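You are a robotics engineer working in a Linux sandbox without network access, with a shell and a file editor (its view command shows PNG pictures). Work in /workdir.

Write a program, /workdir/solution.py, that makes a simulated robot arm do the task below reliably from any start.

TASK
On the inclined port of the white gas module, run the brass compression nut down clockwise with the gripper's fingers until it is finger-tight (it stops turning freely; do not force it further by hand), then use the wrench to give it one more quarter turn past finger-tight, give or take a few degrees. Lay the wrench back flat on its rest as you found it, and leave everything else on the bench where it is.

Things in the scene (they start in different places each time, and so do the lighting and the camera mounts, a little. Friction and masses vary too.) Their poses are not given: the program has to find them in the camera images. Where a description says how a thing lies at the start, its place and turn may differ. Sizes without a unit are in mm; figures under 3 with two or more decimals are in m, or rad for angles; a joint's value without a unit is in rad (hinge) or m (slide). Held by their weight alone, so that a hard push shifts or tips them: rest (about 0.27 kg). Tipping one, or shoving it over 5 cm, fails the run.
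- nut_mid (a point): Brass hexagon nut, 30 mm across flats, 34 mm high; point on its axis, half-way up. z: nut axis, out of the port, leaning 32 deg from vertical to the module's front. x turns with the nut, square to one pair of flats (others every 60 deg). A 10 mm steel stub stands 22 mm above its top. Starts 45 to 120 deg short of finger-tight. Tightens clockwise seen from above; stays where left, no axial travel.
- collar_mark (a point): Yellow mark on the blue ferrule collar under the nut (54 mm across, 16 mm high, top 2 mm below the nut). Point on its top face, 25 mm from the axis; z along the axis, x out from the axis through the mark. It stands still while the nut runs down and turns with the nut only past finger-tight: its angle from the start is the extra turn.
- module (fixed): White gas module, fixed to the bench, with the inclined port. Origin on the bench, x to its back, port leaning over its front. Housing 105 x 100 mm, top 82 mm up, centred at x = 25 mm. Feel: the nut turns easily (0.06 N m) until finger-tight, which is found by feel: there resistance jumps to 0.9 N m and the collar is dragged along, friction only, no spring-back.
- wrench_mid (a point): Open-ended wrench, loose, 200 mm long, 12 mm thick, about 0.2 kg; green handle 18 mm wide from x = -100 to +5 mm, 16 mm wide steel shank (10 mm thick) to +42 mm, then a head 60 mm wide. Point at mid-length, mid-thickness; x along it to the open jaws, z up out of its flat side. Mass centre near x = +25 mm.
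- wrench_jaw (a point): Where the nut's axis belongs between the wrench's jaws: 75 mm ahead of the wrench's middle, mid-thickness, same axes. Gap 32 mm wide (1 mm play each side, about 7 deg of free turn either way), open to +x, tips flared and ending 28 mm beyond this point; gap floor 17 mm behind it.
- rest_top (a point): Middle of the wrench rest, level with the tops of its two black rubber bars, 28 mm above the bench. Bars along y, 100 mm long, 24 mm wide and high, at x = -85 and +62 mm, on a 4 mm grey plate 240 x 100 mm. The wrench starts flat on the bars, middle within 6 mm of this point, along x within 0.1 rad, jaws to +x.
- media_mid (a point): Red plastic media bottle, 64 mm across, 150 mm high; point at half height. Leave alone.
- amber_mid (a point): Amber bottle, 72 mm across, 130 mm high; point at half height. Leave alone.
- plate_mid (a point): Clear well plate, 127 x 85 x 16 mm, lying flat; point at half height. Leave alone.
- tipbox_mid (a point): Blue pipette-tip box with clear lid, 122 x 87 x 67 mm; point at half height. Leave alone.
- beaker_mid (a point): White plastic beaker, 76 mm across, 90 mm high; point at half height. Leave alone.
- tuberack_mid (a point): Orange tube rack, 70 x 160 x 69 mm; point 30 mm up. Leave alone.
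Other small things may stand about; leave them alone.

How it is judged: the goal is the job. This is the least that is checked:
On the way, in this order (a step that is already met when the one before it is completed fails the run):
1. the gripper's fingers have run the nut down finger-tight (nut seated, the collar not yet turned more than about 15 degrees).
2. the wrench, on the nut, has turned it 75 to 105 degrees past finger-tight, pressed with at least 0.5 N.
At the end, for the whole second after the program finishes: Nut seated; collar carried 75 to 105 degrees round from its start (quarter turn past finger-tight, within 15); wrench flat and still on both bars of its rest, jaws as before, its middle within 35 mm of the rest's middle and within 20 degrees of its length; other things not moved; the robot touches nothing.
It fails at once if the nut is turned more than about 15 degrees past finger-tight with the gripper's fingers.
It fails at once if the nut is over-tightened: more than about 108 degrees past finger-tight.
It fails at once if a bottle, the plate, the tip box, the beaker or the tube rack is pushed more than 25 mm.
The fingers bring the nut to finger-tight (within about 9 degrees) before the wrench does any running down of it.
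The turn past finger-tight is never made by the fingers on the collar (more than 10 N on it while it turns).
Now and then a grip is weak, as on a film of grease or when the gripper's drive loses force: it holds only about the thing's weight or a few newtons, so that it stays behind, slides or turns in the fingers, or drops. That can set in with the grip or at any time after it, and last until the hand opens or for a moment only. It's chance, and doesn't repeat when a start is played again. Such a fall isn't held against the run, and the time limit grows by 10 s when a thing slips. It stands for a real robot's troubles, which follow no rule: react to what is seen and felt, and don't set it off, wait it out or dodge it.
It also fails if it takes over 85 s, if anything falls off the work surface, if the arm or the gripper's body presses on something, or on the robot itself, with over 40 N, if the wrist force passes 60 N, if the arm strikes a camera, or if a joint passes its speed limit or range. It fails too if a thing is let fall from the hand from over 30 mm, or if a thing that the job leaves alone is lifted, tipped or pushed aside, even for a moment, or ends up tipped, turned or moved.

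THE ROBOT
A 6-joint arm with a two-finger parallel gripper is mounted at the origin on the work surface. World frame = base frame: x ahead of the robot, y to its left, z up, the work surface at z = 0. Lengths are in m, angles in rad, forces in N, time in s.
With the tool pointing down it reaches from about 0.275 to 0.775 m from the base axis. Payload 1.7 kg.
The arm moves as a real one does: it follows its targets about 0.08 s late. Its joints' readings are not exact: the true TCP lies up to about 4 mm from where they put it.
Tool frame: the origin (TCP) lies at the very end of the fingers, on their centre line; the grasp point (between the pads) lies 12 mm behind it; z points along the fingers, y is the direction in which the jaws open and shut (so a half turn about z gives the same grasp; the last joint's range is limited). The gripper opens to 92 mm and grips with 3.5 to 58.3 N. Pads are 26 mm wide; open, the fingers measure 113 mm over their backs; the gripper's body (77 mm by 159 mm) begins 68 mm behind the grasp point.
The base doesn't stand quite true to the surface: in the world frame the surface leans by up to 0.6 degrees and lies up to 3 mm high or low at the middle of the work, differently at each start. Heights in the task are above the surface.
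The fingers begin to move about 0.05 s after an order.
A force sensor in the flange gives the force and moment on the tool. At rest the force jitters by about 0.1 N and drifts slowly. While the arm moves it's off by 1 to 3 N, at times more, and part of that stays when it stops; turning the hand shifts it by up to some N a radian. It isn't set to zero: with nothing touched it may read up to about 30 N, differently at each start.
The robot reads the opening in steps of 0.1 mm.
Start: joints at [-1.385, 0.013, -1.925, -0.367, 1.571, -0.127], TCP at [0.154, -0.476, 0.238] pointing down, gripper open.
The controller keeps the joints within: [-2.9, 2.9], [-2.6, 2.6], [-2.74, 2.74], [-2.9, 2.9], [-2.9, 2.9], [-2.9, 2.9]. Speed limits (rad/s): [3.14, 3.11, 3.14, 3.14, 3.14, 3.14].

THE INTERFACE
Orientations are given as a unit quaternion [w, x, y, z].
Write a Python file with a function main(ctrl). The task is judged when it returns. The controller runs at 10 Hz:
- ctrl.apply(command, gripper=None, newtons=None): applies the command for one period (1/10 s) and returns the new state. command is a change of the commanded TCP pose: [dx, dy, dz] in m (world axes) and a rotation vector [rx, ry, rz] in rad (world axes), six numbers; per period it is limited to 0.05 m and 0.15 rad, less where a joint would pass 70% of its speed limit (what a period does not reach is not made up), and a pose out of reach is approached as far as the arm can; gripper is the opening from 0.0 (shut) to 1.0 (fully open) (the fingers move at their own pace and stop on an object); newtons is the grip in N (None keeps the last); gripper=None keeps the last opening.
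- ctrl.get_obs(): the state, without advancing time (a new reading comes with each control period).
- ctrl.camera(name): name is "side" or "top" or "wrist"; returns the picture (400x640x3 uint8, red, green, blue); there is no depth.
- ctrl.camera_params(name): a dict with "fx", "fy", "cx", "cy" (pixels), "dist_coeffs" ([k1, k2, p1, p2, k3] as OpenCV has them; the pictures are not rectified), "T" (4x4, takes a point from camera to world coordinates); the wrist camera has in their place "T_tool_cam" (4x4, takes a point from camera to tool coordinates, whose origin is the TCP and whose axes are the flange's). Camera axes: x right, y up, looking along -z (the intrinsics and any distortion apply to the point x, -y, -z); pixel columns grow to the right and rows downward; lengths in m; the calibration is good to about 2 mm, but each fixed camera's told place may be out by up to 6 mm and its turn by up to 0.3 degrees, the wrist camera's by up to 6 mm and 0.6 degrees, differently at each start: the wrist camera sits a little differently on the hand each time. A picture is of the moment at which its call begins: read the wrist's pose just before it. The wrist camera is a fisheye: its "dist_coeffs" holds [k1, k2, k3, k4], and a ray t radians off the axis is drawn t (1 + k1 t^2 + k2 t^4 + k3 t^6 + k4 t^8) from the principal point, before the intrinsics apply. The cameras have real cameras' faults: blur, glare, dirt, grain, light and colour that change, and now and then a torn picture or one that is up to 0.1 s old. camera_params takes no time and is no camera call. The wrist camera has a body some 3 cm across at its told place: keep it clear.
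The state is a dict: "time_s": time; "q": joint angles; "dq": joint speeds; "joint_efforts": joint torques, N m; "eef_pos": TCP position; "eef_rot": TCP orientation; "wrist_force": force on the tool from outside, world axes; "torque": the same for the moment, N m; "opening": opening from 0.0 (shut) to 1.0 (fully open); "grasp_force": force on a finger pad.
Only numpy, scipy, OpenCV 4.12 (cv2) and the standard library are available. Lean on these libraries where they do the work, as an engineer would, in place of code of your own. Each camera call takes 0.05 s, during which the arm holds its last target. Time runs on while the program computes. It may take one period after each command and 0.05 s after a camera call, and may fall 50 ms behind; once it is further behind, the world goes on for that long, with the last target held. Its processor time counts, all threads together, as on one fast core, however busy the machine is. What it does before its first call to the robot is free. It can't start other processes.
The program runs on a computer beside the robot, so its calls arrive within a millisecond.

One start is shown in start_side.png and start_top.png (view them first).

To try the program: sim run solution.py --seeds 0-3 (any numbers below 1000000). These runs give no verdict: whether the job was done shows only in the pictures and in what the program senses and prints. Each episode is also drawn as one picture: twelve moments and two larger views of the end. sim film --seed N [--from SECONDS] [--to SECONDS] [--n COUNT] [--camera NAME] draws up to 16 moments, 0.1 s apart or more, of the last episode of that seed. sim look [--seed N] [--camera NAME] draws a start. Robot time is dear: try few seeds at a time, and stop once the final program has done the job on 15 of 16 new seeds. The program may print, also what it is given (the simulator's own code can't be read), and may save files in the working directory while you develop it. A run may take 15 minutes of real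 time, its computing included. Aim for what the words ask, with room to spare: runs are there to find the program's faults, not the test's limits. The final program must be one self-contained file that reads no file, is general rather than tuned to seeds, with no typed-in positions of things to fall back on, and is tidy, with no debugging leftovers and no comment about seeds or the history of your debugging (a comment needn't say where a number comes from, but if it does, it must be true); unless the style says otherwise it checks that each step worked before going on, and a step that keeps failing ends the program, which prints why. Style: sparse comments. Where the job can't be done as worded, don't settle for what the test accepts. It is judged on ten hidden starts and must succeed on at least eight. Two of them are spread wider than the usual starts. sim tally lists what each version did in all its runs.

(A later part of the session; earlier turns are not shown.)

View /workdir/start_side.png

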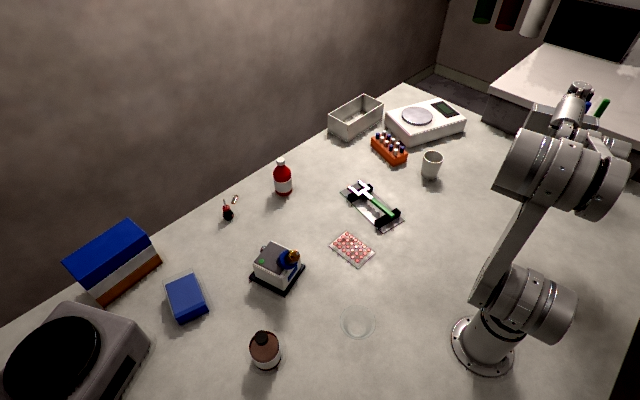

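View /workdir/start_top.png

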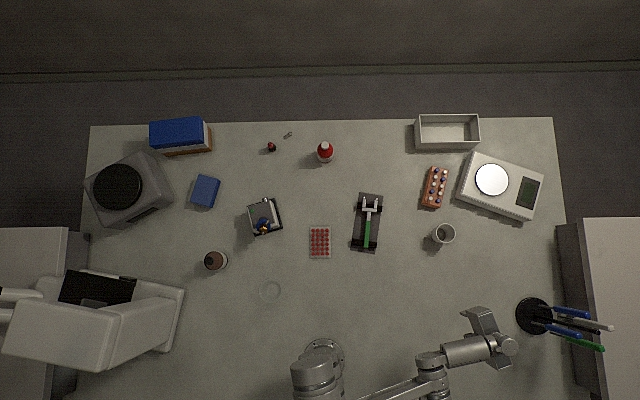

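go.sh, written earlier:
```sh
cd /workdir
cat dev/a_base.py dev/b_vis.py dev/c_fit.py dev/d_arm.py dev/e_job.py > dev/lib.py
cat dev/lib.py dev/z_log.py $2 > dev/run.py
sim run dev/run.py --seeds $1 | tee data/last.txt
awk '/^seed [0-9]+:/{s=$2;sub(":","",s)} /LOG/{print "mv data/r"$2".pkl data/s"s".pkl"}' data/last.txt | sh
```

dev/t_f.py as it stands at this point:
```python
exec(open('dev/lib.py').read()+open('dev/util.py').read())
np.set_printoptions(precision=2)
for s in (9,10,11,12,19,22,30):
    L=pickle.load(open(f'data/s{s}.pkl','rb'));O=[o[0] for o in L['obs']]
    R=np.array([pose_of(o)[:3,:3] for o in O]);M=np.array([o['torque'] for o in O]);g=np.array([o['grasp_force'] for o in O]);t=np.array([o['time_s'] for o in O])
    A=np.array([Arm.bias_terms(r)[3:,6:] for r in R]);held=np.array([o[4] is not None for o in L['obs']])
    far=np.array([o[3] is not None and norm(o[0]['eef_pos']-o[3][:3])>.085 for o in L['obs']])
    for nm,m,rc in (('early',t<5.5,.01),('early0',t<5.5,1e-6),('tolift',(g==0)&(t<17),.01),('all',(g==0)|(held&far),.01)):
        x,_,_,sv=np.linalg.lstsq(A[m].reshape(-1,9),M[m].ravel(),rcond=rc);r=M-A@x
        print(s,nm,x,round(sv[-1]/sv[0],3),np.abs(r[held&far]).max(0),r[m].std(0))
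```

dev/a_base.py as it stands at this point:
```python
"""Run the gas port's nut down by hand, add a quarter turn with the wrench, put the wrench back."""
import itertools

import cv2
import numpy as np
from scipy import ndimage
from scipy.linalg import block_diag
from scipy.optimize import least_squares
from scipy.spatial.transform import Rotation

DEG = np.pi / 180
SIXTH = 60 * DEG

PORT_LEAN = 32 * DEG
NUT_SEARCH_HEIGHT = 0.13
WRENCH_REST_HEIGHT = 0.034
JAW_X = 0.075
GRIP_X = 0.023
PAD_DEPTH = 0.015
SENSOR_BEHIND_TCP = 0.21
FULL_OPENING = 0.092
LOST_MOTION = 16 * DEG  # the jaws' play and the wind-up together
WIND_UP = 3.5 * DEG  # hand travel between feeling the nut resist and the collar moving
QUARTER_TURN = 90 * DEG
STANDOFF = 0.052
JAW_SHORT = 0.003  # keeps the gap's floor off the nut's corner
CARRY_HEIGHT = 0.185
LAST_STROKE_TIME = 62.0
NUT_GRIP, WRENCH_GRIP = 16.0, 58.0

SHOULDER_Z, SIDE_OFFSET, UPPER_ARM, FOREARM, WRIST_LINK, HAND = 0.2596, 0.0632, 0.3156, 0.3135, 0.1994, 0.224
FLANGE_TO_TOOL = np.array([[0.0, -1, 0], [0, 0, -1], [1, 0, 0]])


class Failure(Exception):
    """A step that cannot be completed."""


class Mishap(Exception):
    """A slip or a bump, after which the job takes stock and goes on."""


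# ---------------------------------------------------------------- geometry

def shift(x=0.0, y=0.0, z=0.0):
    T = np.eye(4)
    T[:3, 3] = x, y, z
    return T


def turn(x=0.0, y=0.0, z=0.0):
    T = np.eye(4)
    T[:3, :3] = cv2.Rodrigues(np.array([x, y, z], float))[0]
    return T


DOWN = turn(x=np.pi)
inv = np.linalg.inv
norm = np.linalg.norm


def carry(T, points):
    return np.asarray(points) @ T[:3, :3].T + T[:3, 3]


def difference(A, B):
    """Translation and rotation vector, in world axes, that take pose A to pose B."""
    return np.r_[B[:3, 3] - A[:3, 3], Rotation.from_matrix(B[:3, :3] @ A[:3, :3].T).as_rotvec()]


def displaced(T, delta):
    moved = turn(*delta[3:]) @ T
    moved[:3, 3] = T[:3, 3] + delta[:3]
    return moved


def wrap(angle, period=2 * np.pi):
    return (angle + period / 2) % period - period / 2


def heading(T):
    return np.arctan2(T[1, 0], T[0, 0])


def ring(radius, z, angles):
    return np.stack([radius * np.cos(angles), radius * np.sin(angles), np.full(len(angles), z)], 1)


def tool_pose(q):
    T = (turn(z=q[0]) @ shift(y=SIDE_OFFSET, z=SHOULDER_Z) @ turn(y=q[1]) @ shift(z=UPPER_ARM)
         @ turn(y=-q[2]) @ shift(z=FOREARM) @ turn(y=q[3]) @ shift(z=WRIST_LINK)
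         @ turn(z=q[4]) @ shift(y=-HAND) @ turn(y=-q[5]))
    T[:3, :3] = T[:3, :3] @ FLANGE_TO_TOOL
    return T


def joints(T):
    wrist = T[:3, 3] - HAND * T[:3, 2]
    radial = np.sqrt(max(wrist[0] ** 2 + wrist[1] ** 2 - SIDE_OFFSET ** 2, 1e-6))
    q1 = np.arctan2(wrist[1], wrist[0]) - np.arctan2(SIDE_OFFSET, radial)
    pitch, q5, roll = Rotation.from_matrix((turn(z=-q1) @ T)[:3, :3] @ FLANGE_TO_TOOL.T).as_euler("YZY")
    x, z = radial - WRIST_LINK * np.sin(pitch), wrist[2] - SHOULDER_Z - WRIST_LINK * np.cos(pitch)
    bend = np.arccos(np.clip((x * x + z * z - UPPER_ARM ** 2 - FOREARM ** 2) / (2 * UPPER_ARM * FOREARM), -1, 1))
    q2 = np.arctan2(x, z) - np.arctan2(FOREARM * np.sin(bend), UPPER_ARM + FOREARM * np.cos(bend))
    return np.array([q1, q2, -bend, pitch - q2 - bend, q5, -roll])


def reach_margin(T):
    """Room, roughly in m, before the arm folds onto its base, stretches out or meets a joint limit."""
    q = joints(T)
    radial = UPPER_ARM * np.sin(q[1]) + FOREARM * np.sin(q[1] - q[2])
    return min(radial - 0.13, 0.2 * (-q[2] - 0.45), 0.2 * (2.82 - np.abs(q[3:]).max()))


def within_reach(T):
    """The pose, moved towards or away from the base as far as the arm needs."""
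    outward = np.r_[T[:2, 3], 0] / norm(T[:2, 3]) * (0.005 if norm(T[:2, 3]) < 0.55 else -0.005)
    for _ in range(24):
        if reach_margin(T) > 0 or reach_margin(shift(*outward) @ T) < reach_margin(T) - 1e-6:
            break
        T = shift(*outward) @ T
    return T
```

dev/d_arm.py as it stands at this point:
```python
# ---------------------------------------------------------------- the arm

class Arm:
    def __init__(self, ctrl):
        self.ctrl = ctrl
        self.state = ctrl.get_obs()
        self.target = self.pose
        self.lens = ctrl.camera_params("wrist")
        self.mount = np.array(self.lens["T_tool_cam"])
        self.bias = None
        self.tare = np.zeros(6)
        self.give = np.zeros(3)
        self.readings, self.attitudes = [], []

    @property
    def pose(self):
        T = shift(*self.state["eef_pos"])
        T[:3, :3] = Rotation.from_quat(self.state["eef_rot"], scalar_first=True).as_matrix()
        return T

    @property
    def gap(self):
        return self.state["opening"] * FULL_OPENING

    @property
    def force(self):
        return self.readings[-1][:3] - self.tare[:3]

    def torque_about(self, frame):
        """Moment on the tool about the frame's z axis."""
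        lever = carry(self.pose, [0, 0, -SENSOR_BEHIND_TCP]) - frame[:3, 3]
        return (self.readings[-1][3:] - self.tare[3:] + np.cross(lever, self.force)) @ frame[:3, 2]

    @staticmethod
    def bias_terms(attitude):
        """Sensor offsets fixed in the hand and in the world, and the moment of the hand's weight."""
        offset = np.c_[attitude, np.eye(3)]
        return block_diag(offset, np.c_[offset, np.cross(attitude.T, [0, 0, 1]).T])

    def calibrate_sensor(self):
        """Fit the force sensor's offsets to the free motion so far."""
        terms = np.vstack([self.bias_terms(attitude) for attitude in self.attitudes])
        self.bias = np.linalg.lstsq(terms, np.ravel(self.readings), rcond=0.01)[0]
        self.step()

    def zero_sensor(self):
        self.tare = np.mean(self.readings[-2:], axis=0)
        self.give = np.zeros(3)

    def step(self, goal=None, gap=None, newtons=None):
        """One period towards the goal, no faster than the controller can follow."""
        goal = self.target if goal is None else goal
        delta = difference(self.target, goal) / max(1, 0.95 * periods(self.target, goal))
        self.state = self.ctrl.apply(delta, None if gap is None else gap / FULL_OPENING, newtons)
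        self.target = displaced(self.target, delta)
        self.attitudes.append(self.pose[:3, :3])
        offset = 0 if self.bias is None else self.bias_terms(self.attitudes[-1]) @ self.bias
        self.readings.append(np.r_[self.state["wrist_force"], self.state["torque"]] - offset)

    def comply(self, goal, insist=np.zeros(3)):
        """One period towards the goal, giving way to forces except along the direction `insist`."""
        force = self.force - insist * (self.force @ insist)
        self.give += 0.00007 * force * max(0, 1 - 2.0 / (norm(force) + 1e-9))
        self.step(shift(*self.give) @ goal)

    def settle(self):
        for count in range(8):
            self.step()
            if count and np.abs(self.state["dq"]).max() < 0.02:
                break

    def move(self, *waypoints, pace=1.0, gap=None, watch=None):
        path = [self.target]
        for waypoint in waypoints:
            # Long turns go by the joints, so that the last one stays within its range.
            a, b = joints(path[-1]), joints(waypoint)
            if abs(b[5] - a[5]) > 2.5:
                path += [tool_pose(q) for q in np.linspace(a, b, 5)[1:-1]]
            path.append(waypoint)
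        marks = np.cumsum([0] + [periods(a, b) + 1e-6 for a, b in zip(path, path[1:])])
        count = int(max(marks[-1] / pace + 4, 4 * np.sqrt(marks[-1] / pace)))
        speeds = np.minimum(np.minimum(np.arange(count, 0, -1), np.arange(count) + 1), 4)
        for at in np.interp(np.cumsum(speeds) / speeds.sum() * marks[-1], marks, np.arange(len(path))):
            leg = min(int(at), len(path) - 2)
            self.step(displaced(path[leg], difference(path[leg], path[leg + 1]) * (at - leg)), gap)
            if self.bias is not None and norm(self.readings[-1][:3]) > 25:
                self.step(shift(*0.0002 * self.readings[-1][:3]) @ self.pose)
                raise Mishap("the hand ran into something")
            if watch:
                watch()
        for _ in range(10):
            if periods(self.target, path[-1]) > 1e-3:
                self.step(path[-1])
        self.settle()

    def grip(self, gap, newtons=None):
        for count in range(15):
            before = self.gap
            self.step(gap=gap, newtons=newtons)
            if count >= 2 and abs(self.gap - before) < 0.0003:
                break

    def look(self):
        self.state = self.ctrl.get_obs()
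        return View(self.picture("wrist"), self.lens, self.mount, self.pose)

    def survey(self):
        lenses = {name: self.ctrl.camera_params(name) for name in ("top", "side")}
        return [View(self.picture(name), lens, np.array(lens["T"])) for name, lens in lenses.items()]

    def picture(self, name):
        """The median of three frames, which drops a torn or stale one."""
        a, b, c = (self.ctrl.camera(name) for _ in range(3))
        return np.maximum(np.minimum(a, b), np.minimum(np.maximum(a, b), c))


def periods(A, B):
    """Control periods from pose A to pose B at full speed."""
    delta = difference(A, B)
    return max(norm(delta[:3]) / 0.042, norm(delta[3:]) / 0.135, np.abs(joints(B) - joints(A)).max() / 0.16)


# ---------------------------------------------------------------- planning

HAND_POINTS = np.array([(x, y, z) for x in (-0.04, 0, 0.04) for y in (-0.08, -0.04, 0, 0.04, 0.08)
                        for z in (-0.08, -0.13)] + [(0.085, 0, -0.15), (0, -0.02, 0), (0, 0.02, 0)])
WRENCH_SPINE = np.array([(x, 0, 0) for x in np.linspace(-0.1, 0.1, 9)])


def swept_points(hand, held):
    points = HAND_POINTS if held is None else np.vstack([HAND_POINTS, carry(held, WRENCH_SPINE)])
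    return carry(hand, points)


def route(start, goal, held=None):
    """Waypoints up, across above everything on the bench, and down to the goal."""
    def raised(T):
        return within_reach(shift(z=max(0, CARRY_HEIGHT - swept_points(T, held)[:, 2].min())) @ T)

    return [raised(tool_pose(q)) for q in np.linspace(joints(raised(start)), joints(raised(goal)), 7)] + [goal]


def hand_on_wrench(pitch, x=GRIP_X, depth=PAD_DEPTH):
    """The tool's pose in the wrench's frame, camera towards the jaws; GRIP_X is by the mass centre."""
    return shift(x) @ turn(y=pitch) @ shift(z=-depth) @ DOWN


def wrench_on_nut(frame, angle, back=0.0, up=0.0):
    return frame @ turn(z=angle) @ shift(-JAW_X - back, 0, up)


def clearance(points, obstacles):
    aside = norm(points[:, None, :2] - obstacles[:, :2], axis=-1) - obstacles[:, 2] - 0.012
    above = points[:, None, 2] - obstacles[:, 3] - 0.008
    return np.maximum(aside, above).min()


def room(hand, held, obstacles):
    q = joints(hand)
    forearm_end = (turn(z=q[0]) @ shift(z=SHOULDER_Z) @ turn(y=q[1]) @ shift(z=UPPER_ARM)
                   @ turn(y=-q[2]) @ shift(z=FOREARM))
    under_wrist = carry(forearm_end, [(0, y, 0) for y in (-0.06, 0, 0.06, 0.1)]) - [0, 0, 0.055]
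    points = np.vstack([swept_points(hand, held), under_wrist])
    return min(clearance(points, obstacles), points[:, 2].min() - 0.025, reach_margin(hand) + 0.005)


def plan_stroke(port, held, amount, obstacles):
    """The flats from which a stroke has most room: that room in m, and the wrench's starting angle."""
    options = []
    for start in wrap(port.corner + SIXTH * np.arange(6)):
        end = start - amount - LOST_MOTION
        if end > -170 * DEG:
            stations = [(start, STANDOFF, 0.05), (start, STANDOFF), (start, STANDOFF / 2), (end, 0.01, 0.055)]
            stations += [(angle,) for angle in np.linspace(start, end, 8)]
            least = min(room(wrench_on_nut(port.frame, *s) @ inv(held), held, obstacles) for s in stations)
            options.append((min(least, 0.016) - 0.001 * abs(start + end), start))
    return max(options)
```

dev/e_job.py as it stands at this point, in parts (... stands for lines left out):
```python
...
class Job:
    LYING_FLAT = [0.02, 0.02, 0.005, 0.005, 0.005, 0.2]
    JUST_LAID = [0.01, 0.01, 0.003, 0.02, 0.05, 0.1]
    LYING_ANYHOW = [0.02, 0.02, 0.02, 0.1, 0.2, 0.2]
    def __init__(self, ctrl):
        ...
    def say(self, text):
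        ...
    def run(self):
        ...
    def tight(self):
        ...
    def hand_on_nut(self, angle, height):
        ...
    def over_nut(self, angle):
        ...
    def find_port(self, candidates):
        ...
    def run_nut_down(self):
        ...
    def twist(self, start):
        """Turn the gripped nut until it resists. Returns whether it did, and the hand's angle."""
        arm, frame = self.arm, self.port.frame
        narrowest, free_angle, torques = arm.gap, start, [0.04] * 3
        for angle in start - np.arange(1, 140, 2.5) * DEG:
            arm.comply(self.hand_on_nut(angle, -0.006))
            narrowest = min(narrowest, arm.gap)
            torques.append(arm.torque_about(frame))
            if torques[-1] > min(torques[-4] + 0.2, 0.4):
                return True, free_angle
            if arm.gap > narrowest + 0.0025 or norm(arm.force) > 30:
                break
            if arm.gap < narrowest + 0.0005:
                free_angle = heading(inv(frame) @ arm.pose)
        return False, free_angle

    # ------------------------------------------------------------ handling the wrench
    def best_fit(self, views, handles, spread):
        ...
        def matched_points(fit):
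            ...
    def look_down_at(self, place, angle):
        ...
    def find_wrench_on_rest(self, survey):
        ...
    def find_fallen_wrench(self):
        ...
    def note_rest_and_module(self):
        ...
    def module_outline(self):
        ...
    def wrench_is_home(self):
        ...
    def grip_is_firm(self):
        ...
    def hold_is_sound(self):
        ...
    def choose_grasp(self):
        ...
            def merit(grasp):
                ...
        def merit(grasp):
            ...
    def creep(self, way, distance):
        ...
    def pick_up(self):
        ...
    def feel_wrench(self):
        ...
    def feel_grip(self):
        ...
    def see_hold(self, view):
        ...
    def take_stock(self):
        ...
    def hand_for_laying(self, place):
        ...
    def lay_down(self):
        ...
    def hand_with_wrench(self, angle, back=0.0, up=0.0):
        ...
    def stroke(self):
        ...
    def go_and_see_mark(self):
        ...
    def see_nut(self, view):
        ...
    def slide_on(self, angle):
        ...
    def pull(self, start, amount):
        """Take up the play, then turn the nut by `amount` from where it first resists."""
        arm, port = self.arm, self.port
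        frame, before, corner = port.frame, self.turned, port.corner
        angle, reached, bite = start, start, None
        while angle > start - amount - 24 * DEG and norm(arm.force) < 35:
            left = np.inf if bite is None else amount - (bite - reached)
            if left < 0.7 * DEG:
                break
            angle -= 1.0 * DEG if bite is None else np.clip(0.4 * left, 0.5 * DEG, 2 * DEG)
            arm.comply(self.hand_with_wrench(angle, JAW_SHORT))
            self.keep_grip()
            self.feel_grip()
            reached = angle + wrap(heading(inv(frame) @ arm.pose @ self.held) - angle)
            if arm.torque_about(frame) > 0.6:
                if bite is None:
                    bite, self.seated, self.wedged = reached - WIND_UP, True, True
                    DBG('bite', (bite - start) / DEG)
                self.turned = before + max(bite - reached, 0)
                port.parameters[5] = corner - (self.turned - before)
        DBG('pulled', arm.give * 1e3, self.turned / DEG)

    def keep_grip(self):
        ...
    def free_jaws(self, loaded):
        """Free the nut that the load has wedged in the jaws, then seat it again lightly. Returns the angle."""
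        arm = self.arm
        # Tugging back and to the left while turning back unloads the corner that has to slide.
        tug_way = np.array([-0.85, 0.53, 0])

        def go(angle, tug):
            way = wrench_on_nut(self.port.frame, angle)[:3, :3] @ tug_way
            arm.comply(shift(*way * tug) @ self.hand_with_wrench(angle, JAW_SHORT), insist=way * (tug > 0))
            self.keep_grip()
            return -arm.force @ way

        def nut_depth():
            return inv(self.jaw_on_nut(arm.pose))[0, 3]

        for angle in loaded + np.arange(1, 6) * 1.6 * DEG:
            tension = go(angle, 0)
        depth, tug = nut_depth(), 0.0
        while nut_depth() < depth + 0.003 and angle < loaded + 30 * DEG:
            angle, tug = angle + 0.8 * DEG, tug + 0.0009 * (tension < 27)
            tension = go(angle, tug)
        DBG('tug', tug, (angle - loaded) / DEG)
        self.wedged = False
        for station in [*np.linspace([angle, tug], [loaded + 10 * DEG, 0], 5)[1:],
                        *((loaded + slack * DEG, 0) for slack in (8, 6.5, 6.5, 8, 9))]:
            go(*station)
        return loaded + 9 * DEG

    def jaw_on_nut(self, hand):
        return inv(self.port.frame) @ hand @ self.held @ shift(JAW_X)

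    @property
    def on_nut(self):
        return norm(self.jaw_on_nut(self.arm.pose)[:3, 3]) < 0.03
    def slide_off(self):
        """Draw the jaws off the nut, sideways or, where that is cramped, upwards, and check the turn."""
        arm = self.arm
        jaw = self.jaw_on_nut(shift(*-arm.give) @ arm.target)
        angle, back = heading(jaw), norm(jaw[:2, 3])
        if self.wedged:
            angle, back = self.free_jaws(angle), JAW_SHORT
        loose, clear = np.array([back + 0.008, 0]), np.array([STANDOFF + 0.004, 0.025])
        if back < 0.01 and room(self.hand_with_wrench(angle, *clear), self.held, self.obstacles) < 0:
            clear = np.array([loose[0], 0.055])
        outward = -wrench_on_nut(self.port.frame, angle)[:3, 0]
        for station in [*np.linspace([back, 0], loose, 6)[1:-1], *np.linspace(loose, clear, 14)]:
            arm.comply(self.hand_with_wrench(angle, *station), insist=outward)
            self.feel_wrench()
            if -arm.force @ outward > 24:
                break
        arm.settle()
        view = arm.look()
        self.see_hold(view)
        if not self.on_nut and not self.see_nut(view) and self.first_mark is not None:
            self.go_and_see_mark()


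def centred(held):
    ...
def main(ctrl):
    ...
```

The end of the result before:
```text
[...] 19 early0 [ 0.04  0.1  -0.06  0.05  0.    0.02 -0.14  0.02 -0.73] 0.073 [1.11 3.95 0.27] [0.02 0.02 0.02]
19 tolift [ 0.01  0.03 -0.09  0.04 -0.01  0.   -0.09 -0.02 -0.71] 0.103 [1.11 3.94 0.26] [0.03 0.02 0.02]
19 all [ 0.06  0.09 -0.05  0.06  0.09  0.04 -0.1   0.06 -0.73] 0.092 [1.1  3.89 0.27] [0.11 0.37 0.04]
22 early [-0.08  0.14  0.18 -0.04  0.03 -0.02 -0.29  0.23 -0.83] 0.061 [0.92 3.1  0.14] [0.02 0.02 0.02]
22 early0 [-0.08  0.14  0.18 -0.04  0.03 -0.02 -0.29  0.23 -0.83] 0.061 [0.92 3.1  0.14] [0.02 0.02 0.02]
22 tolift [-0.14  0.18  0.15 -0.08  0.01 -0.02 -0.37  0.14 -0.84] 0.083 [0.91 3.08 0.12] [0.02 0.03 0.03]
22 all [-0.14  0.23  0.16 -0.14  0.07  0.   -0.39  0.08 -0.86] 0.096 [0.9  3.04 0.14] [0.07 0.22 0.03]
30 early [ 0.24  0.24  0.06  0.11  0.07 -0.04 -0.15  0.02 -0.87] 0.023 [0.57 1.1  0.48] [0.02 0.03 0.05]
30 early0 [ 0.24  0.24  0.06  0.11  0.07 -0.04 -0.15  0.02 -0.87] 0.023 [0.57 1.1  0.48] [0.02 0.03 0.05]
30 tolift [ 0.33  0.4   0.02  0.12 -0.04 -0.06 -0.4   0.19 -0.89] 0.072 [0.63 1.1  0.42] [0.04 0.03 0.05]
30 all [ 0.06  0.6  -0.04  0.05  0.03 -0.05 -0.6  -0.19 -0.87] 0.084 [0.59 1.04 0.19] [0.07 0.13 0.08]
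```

```bash
cd /workdir; cat > dev/t_f.py <<'E'
exec(open('dev/lib.py').read()+open('dev/util.py').read())
np.set_printoptions(precision=2)
for s in (9,10,11,12,19,22,30):
    L=pickle.load(open(f'data/s{s}.pkl','rb'));O=[o[0] for o in L['obs']]
    R=np.array([pose_of(o)[:3,:3] for o in O]);M=np.array([o['torque'] for o in O]);g=np.array([o['grasp_force'] for o in O]);t=np.array([o['time_s'] for o in O])
    A=np.array([np.c_[Arm.bias_terms(r)[3:,6:],r[:,2]*o['q'][5]] for r,o in zip(R,O)]);held=np.array([o[4] is not None for o in L['obs']])
    far=np.array([o[3] is not None and norm(o[0]['eef_pos']-o[3][:3])>.1 and o[0]['eef_pos'][2]>.05 for o in L['obs']])
    for nm,m,rc in (('early',t<6,.003),):
        x,_,_,sv=np.linalg.lstsq(A[m].reshape(-1,10),M[m].ravel(),rcond=rc);r=M-A@x
        print(s,nm,x,round(sv[-1]/sv[0],3),np.abs(r[held&far]).max(0),r[m].std(0))
E
python3 dev/t_f.py
```

```text
9 early [-0.07 -0.15  0.03 -0.01 -0.04  0.07  0.19 -0.03 -0.68 -0.04] 0.029 [0.19 0.32 0.11] [0.02 0.03 0.02]
10 early [-0.18  1.32  0.38 -0.16  0.09  0.18 -1.4  -0.13 -0.97 -0.36] 0.022 [0.68 0.36 0.69] [0.03 0.04 0.04]
11 early [-0.02  0.33  0.03  0.01  0.02  0.04 -0.32 -0.01 -0.64 -0.07] 0.022 [0.2  0.26 0.08] [0.02 0.02 0.01]
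12 early [-0.54  0.14 -0.14 -0.29  0.18 -0.02 -0.13 -0.6  -0.66 -0.32] 0.018 [0.24 0.33 0.33] [0.03 0.03 0.07]
19 early [ 0.12 -0.42 -0.04  0.08  0.04 -0.03  0.43  0.11 -0.59  0.26] 0.02 [0.43 0.22 0.2 ] [0.02 0.02 0.01]
22 early [-0.16 -0.37  0.18 -0.04  0.07 -0.06  0.26  0.13 -0.7   0.29] 0.017 [0.32 0.32 0.38] [0.02 0.02 0.02]
30 early [ 0.23  0.73  0.13  0.11  0.02 -0.01 -0.68  0.03 -0.96 -0.19] 0.027 [0.46 0.17 0.6 ] [0.04 0.03 0.02]
```

```bash
cd /workdir; cat > dev/t_f2.py <<'E'
exec(open('dev/lib.py').read()+open('dev/util.py').read())
np.set_printoptions(precision=2)
for s,T in ((30,range(0,80,3)),(30,range(135,260,5)),(12,range(0,66,3))):
    L=pickle.load(open(f'data/s{s}.pkl','rb'));O=[o[0] for o in L['obs']]
    for i in T:
        o=O[i];R=pose_of(o)[:3,:3];print(s,'%.1f'%o['time_s'],o['q'],'%.2f'%o['dq'][5],o['torque'],o['torque']@R,'%.2f'%o['joint_efforts'][5])
L=pickle.load(open(f'data/s30.pkl','rb'))
print(np.array([o[0]['joint_efforts'][5] for o in L['obs'] if 8<o[0]['time_s']<14]))
print(np.array([o[0]['joint_efforts'][5] for o in L['obs'] if 28<o[0]['time_s']<39]))
E
python3 dev/t_f2.py
```

```text
30 0.4 [-1.38  0.01 -1.93 -0.37  1.57 -0.13] 0.06 [ 0.09 -0.13 -0.18] [ 0.15 -0.05  0.18] 0.43
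30 0.7 [-1.24  0.01 -1.93 -0.37  1.57 -0.08] 0.25 [ 0.11 -0.14 -0.18] [ 0.18 -0.04  0.18] 0.46
30 1.0 [-0.99  0.05 -1.91 -0.38  1.57 -0.01] 0.25 [ 0.16 -0.18 -0.15] [ 0.24 -0.03  0.15] 0.45
30 1.3 [-0.75  0.08 -1.88 -0.4   1.57  0.07] 0.24 [ 0.16 -0.21 -0.16] [0.26 0.03 0.17] 0.39
30 1.6 [-0.51  0.11 -1.87 -0.41  1.57  0.14] 0.24 [ 0.23 -0.16 -0.13] [ 0.28 -0.01  0.13] 0.41
30 1.9 [-0.27  0.13 -1.85 -0.42  1.57  0.22] 0.24 [ 0.25 -0.09 -0.12] [ 0.26 -0.03  0.12] 0.41
30 2.2 [-0.04  0.16 -1.84 -0.43  1.57  0.29] 0.24 [ 0.29 -0.08 -0.11] [ 0.3  -0.01  0.11] 0.46
30 2.5 [ 0.19  0.2  -1.81 -0.44  1.57  0.36] 0.23 [ 0.31 -0.08 -0.05] [0.32 0.02 0.05] 0.45
30 2.8 [ 0.39  0.22 -1.8  -0.45  1.57  0.42] 0.13 [ 0.34  0.   -0.02] [ 0.34 -0.02  0.02] 0.41
30 3.1 [ 0.43  0.24 -1.78 -0.45  1.57  0.43] 0.00 [ 0.31  0.   -0.03] [ 0.31 -0.    0.03] 0.42
30 3.6 [ 0.43  0.24 -1.86 -0.6   1.57  0.53] 0.70 [ 0.33 -0.   -0.02] [ 0.33 -0.03  0.05] 0.51
30 3.9 [ 0.45  0.27 -2.06 -1.03  1.52  0.83] 1.06 [ 0.23  0.1  -0.05] [ 0.15 -0.16  0.11] 0.54
30 4.2 [ 0.49  0.42 -2.16 -1.46  1.4   1.14] 0.86 [ 0.23  0.24 -0.09] [-0.02 -0.28  0.2 ] 0.49
30 4.5 [ 0.52  0.51 -2.18 -1.62  1.33  1.28] 0.06 [ 0.24  0.3  -0.1 ] [-0.12 -0.31  0.22] 0.42
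30 5.0 [ 0.52  0.51 -2.18 -1.62  1.32  1.23] -0.57 [ 0.21  0.31 -0.09] [-0.12 -0.3   0.2 ] -0.49
30 5.3 [ 0.52  0.51 -2.18 -1.63  1.32  0.93] -1.27 [ 0.25  0.34 -0.08] [-0.01 -0.37  0.21] -0.55
30 5.6 [ 0.52  0.51 -2.18 -1.63  1.32  0.54] -1.27 [0.22 0.36 0.01] [ 0.16 -0.37  0.11] -0.53
30 5.9 [ 0.52  0.51 -2.18 -1.63  1.32  0.16] -1.27 [0.21 0.42 0.11] [ 0.34 -0.33  0.03] -0.55
30 6.2 [ 0.52  0.51 -2.18 -1.63  1.32 -0.23] -1.27 [0.12 0.46 0.2 ] [ 0.45 -0.23 -0.09] -0.58
30 6.5 [ 0.52  0.51 -2.18 -1.63  1.32 -0.56] -0.71 [0.05 0.51 0.24] [ 0.53 -0.13 -0.16] -0.46
30 6.8 [ 0.52  0.51 -2.18 -1.63  1.33 -0.64] -0.01 [0.03 0.51 0.29] [ 0.54 -0.08 -0.22] -0.46
30 7.3 [ 0.52  0.51 -2.18 -1.63  1.33 -0.61] 0.34 [0.05 0.51 0.29] [ 0.54 -0.09 -0.21] 0.49
30 7.6 [ 0.52  0.5  -2.18 -1.61  1.32 -0.42] 0.76 [0.09 0.48 0.22] [ 0.49 -0.16 -0.13] 0.47
30 7.9 [ 0.52  0.49 -2.17 -1.59  1.32 -0.19] 0.74 [0.14 0.47 0.16] [ 0.44 -0.25 -0.05] 0.46
30 8.2 [ 0.51  0.65 -2.08 -1.67  1.33 -0.16] -0.06 [0.17 0.49 0.19] [ 0.48 -0.27 -0.06] -0.40
30 8.5 [ 0.5   0.7  -2.05 -1.69  1.33 -0.16] -0.00 [0.16 0.46 0.17] [ 0.45 -0.26 -0.05] -0.40
30 8.8 [ 0.5   0.7  -2.05 -1.69  1.33 -0.16] -0.00 [0.15 0.45 0.18] [ 0.43 -0.25 -0.07] -0.43
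30 14.9 [ 0.5   0.4  -2.15 -1.47  1.32  1.33] -0.76 [ 0.31  0.29 -0.03] [-0.07 -0.38  0.18] -0.52
30 15.4 [ 0.14  0.34 -2.03 -1.12  1.41  0.75] -1.20 [ 0.33  0.08 -0.08] [ 0.18 -0.25  0.18] -0.53
30 15.9 [-0.24  0.3  -1.9  -0.78  1.5   0.15] -1.22 [ 0.34 -0.06 -0.06] [ 0.32 -0.08  0.1 ] -0.51
30 16.4 [-0.56  0.28 -1.81 -0.53  1.57 -0.34] -0.37 [ 0.23 -0.03 -0.08] [ 0.23 -0.02  0.08] -0.46
30 17.2 [-0.57  0.38 -1.76 -0.57  1.57 -0.37] -0.00 [ 0.31 -0.02 -0.07] [ 0.31 -0.04  0.07] 0.03
30 17.7 [-0.52  0.74 -1.54 -0.7   1.57 -0.37] -0.00 [ 0.31 -0.09 -0.06] [0.32 0.04 0.05] -0.42
30 18.4 [-0.52  0.76 -1.55 -0.74  1.57 -0.37] -0.01 [ 0.3  -0.03 -0.06] [ 0.3  -0.02  0.06] -0.41
30 18.9 [-0.52  0.78 -1.55 -0.76  1.57 -0.37] 0.00 [ 0.32 -0.05 -0.05] [ 0.33 -0.    0.05] -0.43
30 19.4 [-0.52  0.8  -1.55 -0.79  1.57 -0.37] -0.00 [ 0.33 -0.05 -0.05] [ 0.33 -0.    0.05] -0.42
30 19.9 [-0.52  0.82 -1.55 -0.81  1.57 -0.37] -0.00 [ 0.32 -0.05 -0.05] [0.32 0.   0.05] -0.35
30 20.4 [-0.52  0.84 -1.55 -0.82  1.57 -0.37] 0.00 [ 0.3  -0.04 -0.05] [ 0.3  -0.    0.05] -0.30
30 21.0 [-0.52  0.83 -1.55 -0.81  1.57 -0.37] -0.00 [ 0.31 -0.01 -0.06] [ 0.31 -0.04  0.06] -0.21
30 21.9 [-0.52  0.8  -1.55 -0.78  1.57 -0.37] 0.00 [ 0.28 -0.01 -0.04] [ 0.28 -0.03  0.04] -0.15
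30 22.4 [-0.52  0.61 -1.51 -0.55  1.57 -0.37] -0.00 [ 0.28 -0.03 -0.04] [ 0.28 -0.01  0.04] -0.20
30 22.9 [-0.45  0.51 -1.5  -0.49  1.56 -0.51] -0.51 [0.37 0.08 0.02] [ 0.38 -0.05 -0.  ] -0.45
30 23.4 [-0.31  0.49 -1.61 -0.66  1.53 -0.77] -0.51 [0.35 0.24 0.13] [ 0.43 -0.04 -0.1 ] -0.47
30 23.9 [-0.17  0.46 -1.72 -0.84  1.51 -1.03] -0.51 [0.29 0.39 0.23] [ 0.5   0.01 -0.2 ] -0.48
30 24.4 [-0.04  0.45 -1.83 -1.03  1.48 -1.3 ] -0.52 [0.18 0.55 0.32] [ 0.59  0.1  -0.3 ] -0.46
30 24.9 [ 0.11  0.44 -1.95 -1.23  1.46 -1.56] -0.53 [0.02 0.67 0.35] [ 0.63  0.22 -0.36] -0.45
30 25.4 [ 0.25  0.44 -2.07 -1.45  1.43 -1.83] -0.54 [-0.16  0.72  0.38] [ 0.61  0.38 -0.41] -0.44
30 25.9 [ 0.3   0.64 -2.03 -1.64  1.43 -1.94] -0.02 [-0.22  0.73  0.32] [ 0.61  0.42 -0.38] -0.43
30 26.7 [ 0.3   0.66 -2.02 -1.65  1.43 -1.94] 0.06 [-0.23  0.71  0.38] [ 0.58  0.42 -0.43] 0.44
30 27.2 [ 0.32  0.66 -2.03 -1.66  1.42 -1.92] 0.03 [-0.21  0.71  0.37] [ 0.57  0.43 -0.41] 0.46
30 27.7 [ 0.34  0.67 -2.03 -1.67  1.41 -1.91] 0.03 [-0.22  0.73  0.37] [ 0.6   0.44 -0.42] 0.46
30 28.2 [ 0.36  0.67 -2.03 -1.67  1.4  -1.89] 0.03 [-0.23  0.73  0.36] [ 0.6   0.43 -0.42] 0.44
12 0.4 [-1.38  0.01 -1.93 -0.37  1.57 -0.13] -0.03 [-0.31  0.22  0.25] [-0.31  0.23 -0.25] -0.48
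12 0.7 [-1.24  0.04 -1.9  -0.37  1.57 -0.15] -0.14 [-0.31  0.17  0.21] [-0.29  0.2  -0.21] -0.43
12 1.0 [-1.    0.12 -1.84 -0.39  1.57 -0.2 ] -0.14 [-0.29  0.12  0.14] [-0.28  0.13 -0.14] -0.43
12 1.3 [-0.77  0.18 -1.79 -0.4   1.57 -0.24] -0.14 [-0.25  0.14  0.07] [-0.28  0.01 -0.07] -0.41
12 1.6 [-0.55  0.25 -1.74 -0.41  1.57 -0.28] -0.14 [-0.23  0.15  0.01] [-0.27 -0.09 -0.01] -0.41
12 1.9 [-0.36  0.3  -1.69 -0.42  1.57 -0.31] -0.07 [-0.17  0.16 -0.06] [-0.18 -0.15  0.06] -0.41
12 2.2 [-0.32  0.32 -1.68 -0.43  1.57 -0.32] -0.00 [-0.25  0.15 -0.05] [-0.25 -0.15  0.05] -0.40
12 2.6 [-0.33  0.32 -1.74 -0.54  1.61 -0.22] 0.73 [-0.24  0.2  -0.06] [-0.26 -0.18  0.05] 0.47
12 3.0 [-0.35  0.31 -1.93 -0.89  1.68  0.09] 1.16 [-0.3   0.35 -0.02] [-0.42 -0.19 -0.04] 0.50
12 3.2 [-0.36  0.4  -2.08 -1.32  1.69  0.46] 1.27 [-0.34  0.45  0.01] [-0.53 -0.1  -0.17] 0.53
12 3.5 [-0.34  0.51 -2.13 -1.61  1.65  0.72] 0.40 [-0.29  0.51  0.02] [-0.55 -0.06 -0.22] 0.48
12 4.0 [-0.34  0.52 -2.13 -1.64  1.65  0.74] -0.26 [-0.28  0.48  0.02] [-0.51 -0.04 -0.21] -0.48
12 4.3 [-0.34  0.52 -2.13 -1.64  1.65  0.52] -1.20 [-0.28  0.53 -0.02] [-0.54 -0.18 -0.19] -0.52
12 4.6 [-0.34  0.52 -2.13 -1.64  1.65  0.14] -1.27 [-0.21  0.47 -0.07] [-0.39 -0.33 -0.1 ] -0.56
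12 4.9 [-0.34  0.52 -2.13 -1.64  1.65 -0.25] -1.27 [-0.15  0.48 -0.17] [-0.23 -0.48  0.02] -0.55
12 5.2 [-0.34  0.52 -2.13 -1.64  1.65 -0.63] -1.27 [-0.09  0.48 -0.27] [-0.04 -0.54  0.13] -0.50
12 5.5 [-0.34  0.52 -2.13 -1.64  1.65 -1.  ] -1.02 [-0.07  0.46 -0.35] [ 0.13 -0.53  0.21] -0.50
12 5.8 [-0.34  0.52 -2.13 -1.64  1.65 -1.17] -0.07 [-0.04  0.47 -0.37] [ 0.24 -0.5   0.24] -0.38
12 6.4 [-0.34  0.52 -2.13 -1.64  1.65 -1.17] 0.17 [-0.05  0.49 -0.43] [ 0.23 -0.54  0.29] 0.42
12 6.7 [-0.34  0.51 -2.13 -1.63  1.65 -1.03] 0.75 [-0.03  0.49 -0.37] [ 0.19 -0.53  0.24] 0.50
12 7.0 [-0.33  0.6  -2.08 -1.67  1.64 -0.89] 0.04 [-0.07  0.45 -0.35] [ 0.07 -0.53  0.21] 0.40
12 7.3 [-0.33  0.73 -2.   -1.71  1.64 -0.88] 0.00 [-0.06  0.47 -0.32] [ 0.1  -0.53  0.19] 0.48
[ 0.38 -0.42 -0.4  -0.46 -0.43 -0.4  -0.43 -0.44 -0.43 -0.42 -0.46 -0.41 -0.41 -0.35  0.5   0.47  0.53  0.55  0.54  0.58  0.5   0.51  0.54  0.55  0.52  0.55  0.48  0.52  0.51  0.5   0.53  0.52  0.5
  0.54  0.52  0.48  0.51  0.51  0.53  0.57  0.53  0.51  0.53  0.54  0.53  0.52  0.56  0.55  0.52  0.53  0.92  0.44  0.41  0.4   0.42  0.45 -0.45 -0.42 -0.41 -0.44]
[ 0.39  0.43  0.44  0.39  0.45  0.37  0.41  0.43  0.45  0.45  0.44  0.47  0.41  0.42  0.47  0.46  0.42  0.37  0.39  0.4   0.36  0.39  0.39  0.5   0.64  0.7   0.78  0.92  1.11  1.2   1.22  1.25  1.28
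  1.35  1.37  1.38  1.37  1.37  1.39  1.41  1.39  1.43  1.34  1.38  1.34  1.35  1.38  1.38  1.34  1.37  1.36  1.32  1.34  1.34  1.32  1.29  1.26  1.34  1.29  1.31  1.28  1.29  1.29  1.23  1.21  1.2
  1.16  1.26  1.22  1.28  1.28  1.26  1.23  1.21  0.91 -0.27 -0.82 -1.06 -0.99 -0.95 -0.86 -0.89 -0.92 -0.96 -0.88 -0.9  -0.87 -1.   -0.98  0.09  0.21  0.3   0.41  0.6   0.63  0.64 -0.46 -0.87 -0.7
 -0.6  -0.48 -0.44 -0.39 -0.39 -0.27 -0.03  0.21  0.4   0.36  0.45]
```

```bash
cd /workdir; python3 - <<'E'
exec(open('dev/ed.py').read())
ed('a_base',("from scipy.linalg import block_diag\n",""))
ed('d_arm',(("    @staticmethod\n    def bias_terms","    def zero_sensor"),'''    def calibrate_sensor(self):
        """Fit the force's offsets, one fixed in the hand and one in the world, to the free motion so far."""
        forces = np.array(self.readings)[:, :3].ravel()
        self.bias = np.linalg.lstsq(np.vstack(self.bias_terms), forces, rcond=None)[0]
        self.step()

'''),
("self.readings, self.attitudes","self.readings, self.bias_terms"),
(("        self.attitudes.append","\n    def comply"),'''        self.bias_terms.append(np.c_[self.pose[:3, :3], np.eye(3)])
        offset = 0 if self.bias is None else self.bias_terms[-1] @ self.bias
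        self.readings.append(np.r_[self.state["wrist_force"] - offset, self.state["torque"]])
'''),("(end, 0.01, 0.055)","(end, 0.015), (end, 0.015, 0.055)"),
('''about the frame's z axis."""''','''about the frame's z axis. Its zero drifts as the hand turns."""'''))
ed('e_job',
('''            if torques[-1] > min(torques[-4] + 0.2, 0.4):
                return True, free_angle
''','''            if torques[-1] > torques[-4] + 0.2:
                arm.step()
                if arm.torque_about(frame) > torques[-4] + 0.15:
                    return True, free_angle
'''),
(("            if arm.torque_about(frame) > 0.6:","        DBG('pulled'"),'''            torques.append(arm.torque_about(frame))
            if bite is None and torques[-1] > 0.6:
                bite, self.seated, self.wedged = reached - WIND_UP, True, True
                DBG('bite', (bite - start) / DEG)
            if bite is not None:
                self.turned = before + max(bite - reached, 0)
                port.parameters[5] = corner - (self.turned - before)
                if max(torques[-4:]) < torques[-7] - 0.6:
                    raise Mishap("the jaws lost the nut")
'''),
("angle, reached, bite = start, start, None\n        while angle > start - amount - 24 * DEG and","angle, reached, bite, torques = start, start, None, [0.0] * 6\n        while angle > start - (50 * DEG if bite is None else start - bite + amount + 5 * DEG) and"),
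(("        for station in [*np.linspace([angle, tug]","    def jaw_on_nut"),'''        for angle, tug in np.linspace([angle, tug], [loaded + 10.5 * DEG, 0], 6)[1:]:
            go(angle, tug)
        go(angle, 0)
        unloaded = arm.torque_about(self.port.frame)
        while angle > loaded + 7 * DEG and arm.torque_about(self.port.frame) < unloaded + 0.12:
            angle -= 1 * DEG
            go(angle, 0)
        for slack in 0, 2 * DEG, 3.5 * DEG:
            go(angle + slack, 0)
        return angle + slack

'''),
("np.array([back + 0.008, 0])","np.array([back + 0.012, 0])"),("loose, 6)[1:-1]","loose, 7)[1:]"),
)
E
sh dev/go.sh 13-18 | grep -v -e "\] port" -e "\] gap" -e "wrench \[" -e "\] felt" -e close -e insert -e pulled -e drawn -e LOG
```

```text
seed 13: ran (46.96 s, 1.21 s of it while the program computed)
  peaks (forces smoothed over 0.04 s; joint_speed as a share of its limit): {'wrist_N': 19.24, 'joint_speed': 0.48}
  printed:
      6.2 s  nut at [ 0.592 -0.158  0.126], outline match 0.94
       [12.9] seen 0.9295774647887324 -76.62049606174142 [ 0.5921 -0.1574  0.1253] 5.462880558742252
     13.1 s  finger-tight after 84 deg
       [19.8] hold 0.85492593 0.8549259305000305 [0. 0. 0.]
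       [19.8] plan 0.0088661451078536 43.37950393825859 1.0
       [23.9] hold 0.54374504 0.5437450408935547 [0. 0. 0.]
       [23.9] seen 0.9514563106796117 behind -1.9065388462793649 [ 0.8137 -0.2154  3.0629]
       [23.9] mark -1.0000000000000395 felt 0.0 backed off -2.9065388462794046
       [27.0] on [-1.5757 -2.0854  0.634 ] [0. 0. 0.] [0.1768 0.1272 0.6406]
       [28.3] bite -15.778657558414329
       [34.5] tug 0.0081 15.200000000000008
       [37.9] hold 0.5822093 0.5822092890739441 [0. 0. 0.]
       [37.9] seen 0.9101123595505618 behind 1.497640643850386 [-0.8836 -2.0101 -1.06  ]
       [37.9] mark 88.99999999999996 felt 89.65657918418567 backed off 0.8410614596646737
       [40.9] hold 0.60237134 0.602371335029602 [0. 0. 0.]
       [43.5] down [0.001  0.     0.0003]
       [45.5] home 0.9928571428571429 [ 1.9133 -1.0644 -0.1279 -0.1444 -0.1518 -0.5483]
     45.5 s  done: 89 deg past finger-tight, wrench on its rest
seed 14: ran (47.29 s, 1.34 s of it while the program computed)
  peaks (forces smoothed over 0.04 s; joint_speed as a share of its limit): {'wrist_N': 21.03, 'joint_speed': 0.47}
  printed:
      5.8 s  nut at [ 0.535 -0.224  0.127], outline match 0.93
       [11.8] seen 0.9420289855072463 -52.4731882632722 [ 0.535  -0.2244  0.128 ] 5.899212871740834
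     11.9 s  finger-tight after 64 deg
       [18.3] hold 0.85041153 0.8504115343093872 [0. 0. 0.]
       [18.3] plan 0.012318291184460121 -52.4731882632722 1.0
       [22.0] hold 0.55859077 0.5629212727546692 [-0.5  0.   0. ]
       [22.0] seen 0.9705882352941176 behind 0.4431313967614418 [ 0.3866 -1.5297  0.7623]
       [25.1] on [-1.1745  1.8366  0.7648] [0. 0. 0.] [-0.3606  0.0939 -0.2519]
       [26.7] bite -18.81179095425603
       [33.4] tug 0.012599999999999998 19.200000000000028
       [36.8] hold 0.6088107 0.6088107228279114 [0. 0. 0.]
       [36.8] seen 0.9120879120879121 behind -0.8256120367321773 [-1.8631  0.2805 -1.0587]
       [41.3] hold 0.6231127 0.623112678527832 [0. 0. 0.]
       [43.8] down [ 0.0001 -0.      0.0025]
       [45.8] home 1.0 [ 1.0292  0.1739  1.0496  0.4146 -0.3503 -0.2447]
     45.8 s  done: 90 deg past finger-tight, wrench on its rest
seed 15: ran (47.54 s, 1.29 s of it while the program computed)
  peaks (forces smoothed over 0.04 s; joint_speed as a share of its limit): {'wrist_N': 21.23, 'joint_speed': 0.43}
  printed:
      7.0 s  nut at [0.537 0.17  0.126], outline match 0.92
       [12.9] seen 0.9428571428571428 -30.048615284086218 [0.5366 0.17   0.1264] 0.0
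     13.1 s  finger-tight after 52 deg
       [19.4] hold 0.9487252 0.9487252235412598 [0. 0. 0.]
       [19.4] plan 0.012615758244679193 149.9513847159138 1.0
       [24.2] hold 0.56040335 0.5604033470153809 [0. 0. 0.]
       [24.2] seen 0.9326923076923077 behind -0.4991417075729885 [-2.1466  1.7157  0.9414]
       [24.2] mark -0.9999999999999378 felt 0.0 backed off -1.4991417075729263
       [27.4] on [ 2.5744 -1.6951  0.3064] [0. 0. 0.] [-0.3302 -0.1403  0.5681]
       [28.9] bite -17.71387552272085
       [35.0] tug 0.007199999999999999 14.400000000000007
       [38.5] hold 0.5897268 0.592463354802795 [ 0.      0.     -1.5001]
       [38.5] seen 0.9540229885057471 behind 1.1895513602556864 [ 3.7311 -0.2044 -0.407 ]
       [38.5] mark 90.0 felt 89.76881080670634 backed off 1.4207405535493478
       [41.6] hold 0.73670906 0.7367090582847595 [0. 0. 0.]
       [44.1] down [ 0.0012 -0.0006  0.0021]
       [46.1] home 1.0 [ 1.3425 -0.0683  1.5473  0.2968  0.5392 -0.2786]
     46.1 s  done: 90 deg past finger-tight, wrench on its rest
seed 16: ran (48.16 s, 1.21 s of it while the program computed)
  peaks (forces smoothed over 0.04 s; joint_speed as a share of its limit): {'wrist_N': 19.86, 'joint_speed': 0.54}
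  printed:
      6.0 s  nut at [ 0.473 -0.137  0.129], outline match 0.92
       [12.4] seen 0.9710144927536232 -84.25297998649157 [ 0.4738 -0.1364  0.1293] 5.323254218582705
     12.5 s  finger-tight after 67 deg
       [19.4] hold 0.7902315 0.7902315258979797 [0. 0. 0.]
       [19.4] plan 0.007246488711464744 35.74702001350844 1.0
       [24.2] hold 0.55947393 0.5594739317893982 [0. 0. 0.]
       [24.2] seen 0.9788732394366197 behind -0.12430449433189827 [0.2453 0.7041 3.0966]
       [27.4] on [-1.6418 -1.9121  0.7175] [0. 0. 0.] [-0.9946  0.305  -0.0209]
       [28.9] bite -17.769393323472187
       [35.2] tug 0.009 16.00000000000001
       [38.6] hold 0.6593933 0.659393310546875 [0. 0. 0.]
       [38.6] seen 0.9743589743589743 behind 0.46742995975306967 [-1.0837 -2.962  -0.8885]
       [38.6] mark 90.0 felt 89.96867210678151 backed off 0.4987578529715515
       [42.2] hold 0.6208672 0.6208671927452087 [0. 0. 0.]
       [44.7] down [0.0009 0.0001 0.0022]
       [46.7] home 0.9642857142857143 [ 0.3749 -0.9942  0.7698  0.3453  0.0582 -0.2392]
     46.7 s  done: 90 deg past finger-tight, wrench on its rest
seed 17: ran (48.5 s, 1.35 s of it while the program computed)
  peaks (forces smoothed over 0.04 s; joint_speed as a share of its limit): {'wrist_N': 21.47, 'joint_speed': 0.42}
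  printed:
      7.0 s  nut at [0.63  0.224 0.129], outline match 0.89
       [12.6] seen 0.971830985915493 -77.82203170945269 [0.6295 0.2242 0.1295] 5.462880558742252
     12.8 s  finger-tight after 47 deg
       [19.7] hold 0.75043607 0.7504360675811768 [0. 0. 0.]
       [19.7] plan 0.01218896996538397 162.17796829054728 1.0
       [24.9] hold 0.60302716 0.6030271649360657 [0. 0. 0.]
       [24.9] seen 0.8823529411764706 behind -0.9047865312662675 [-3.0179  0.5652  1.3055]
       [24.9] mark 0.0 felt 0.0 backed off -0.9047865312662675
       [28.1] on [ 2.7587 -1.1574  0.345 ] [0.0096 0.001  0.0095] [0.4884 0.0098 0.7092]
       [29.5] bite -16.75029637812391
       [35.6] tug 0.007199999999999999 14.400000000000013
       [39.1] hold 0.54011446 0.5401144623756409 [0. 0. 0.]
       [39.1] seen 0.9204545454545454 behind 0.8984950882689144 [ 3.193   1.9779 -0.3077]
       [39.1] mark 88.99999999999996 felt 90.05416808791333 backed off -0.15567299964445733
       [42.5] hold 0.69702506 0.6970250606536865 [0. 0. 0.]
       [45.0] down [ 0.0001 -0.0002  0.0006]
       [47.0] home 0.9857142857142858 [ 1.5489  0.7387  0.4518  0.1357 -0.3129 -0.0677]
     47.0 s  done: 89 deg past finger-tight, wrench on its rest
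seed 18: ran (46.81 s, 1.16 s of it while the program computed)
  peaks (forces smoothed over 0.04 s; joint_speed as a share of its limit): {'wrist_N': 19.6, 'joint_speed': 0.53}
  printed:
      6.0 s  nut at [ 0.516 -0.141  0.128], outline match 0.87
       [12.2] seen 0.9577464788732394 -24.64822042172856 [ 0.516  -0.1406  0.1276] 5.305800926062762
     12.4 s  finger-tight after 54 deg
       [18.6] hold 0.8607406 0.860740602016449 [0. 0. 0.]
       [18.6] plan 0.004296200869283047 35.35177957827143 1.0
       [22.6] hold 0.74797523 0.74797523021698 [0. 0. 0.]
       [22.6] seen 0.9523809523809523 behind -0.37473904068356967 [ 0.4381 -0.3223  2.8553]
       [22.6] mark 0.0 felt 0.0 backed off -0.37473904068356967
       [25.7] on [-1.7828 -1.7534  0.6413] [0. 0. 0.] [-0.1748  0.977  -0.5325]
       [27.3] bite -18.79467341248226
       [33.7] tug 0.009899999999999999 16.80000000000001
       [37.1] hold 0.5678843 0.5678843259811401 [0. 0. 0.]
       [37.1] seen 0.9325842696629213 behind -0.22719165531634491 [-0.0337 -1.8724 -2.8665]
       [37.1] mark 90.0 felt 89.97539346544613 backed off -0.20258512076247343
       [40.8] hold 0.5936663 0.5936663150787354 [0. 0. 0.]
       [43.4] down [ 0.0011 -0.0001  0.0022]
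       [45.4] home 0.9928571428571429 [ 2.0208  0.4502  1.0884  0.0052 -0.6153 -0.2029]
     45.4 s  done: 90 deg past finger-tight, wrench on its rest
6 run
```

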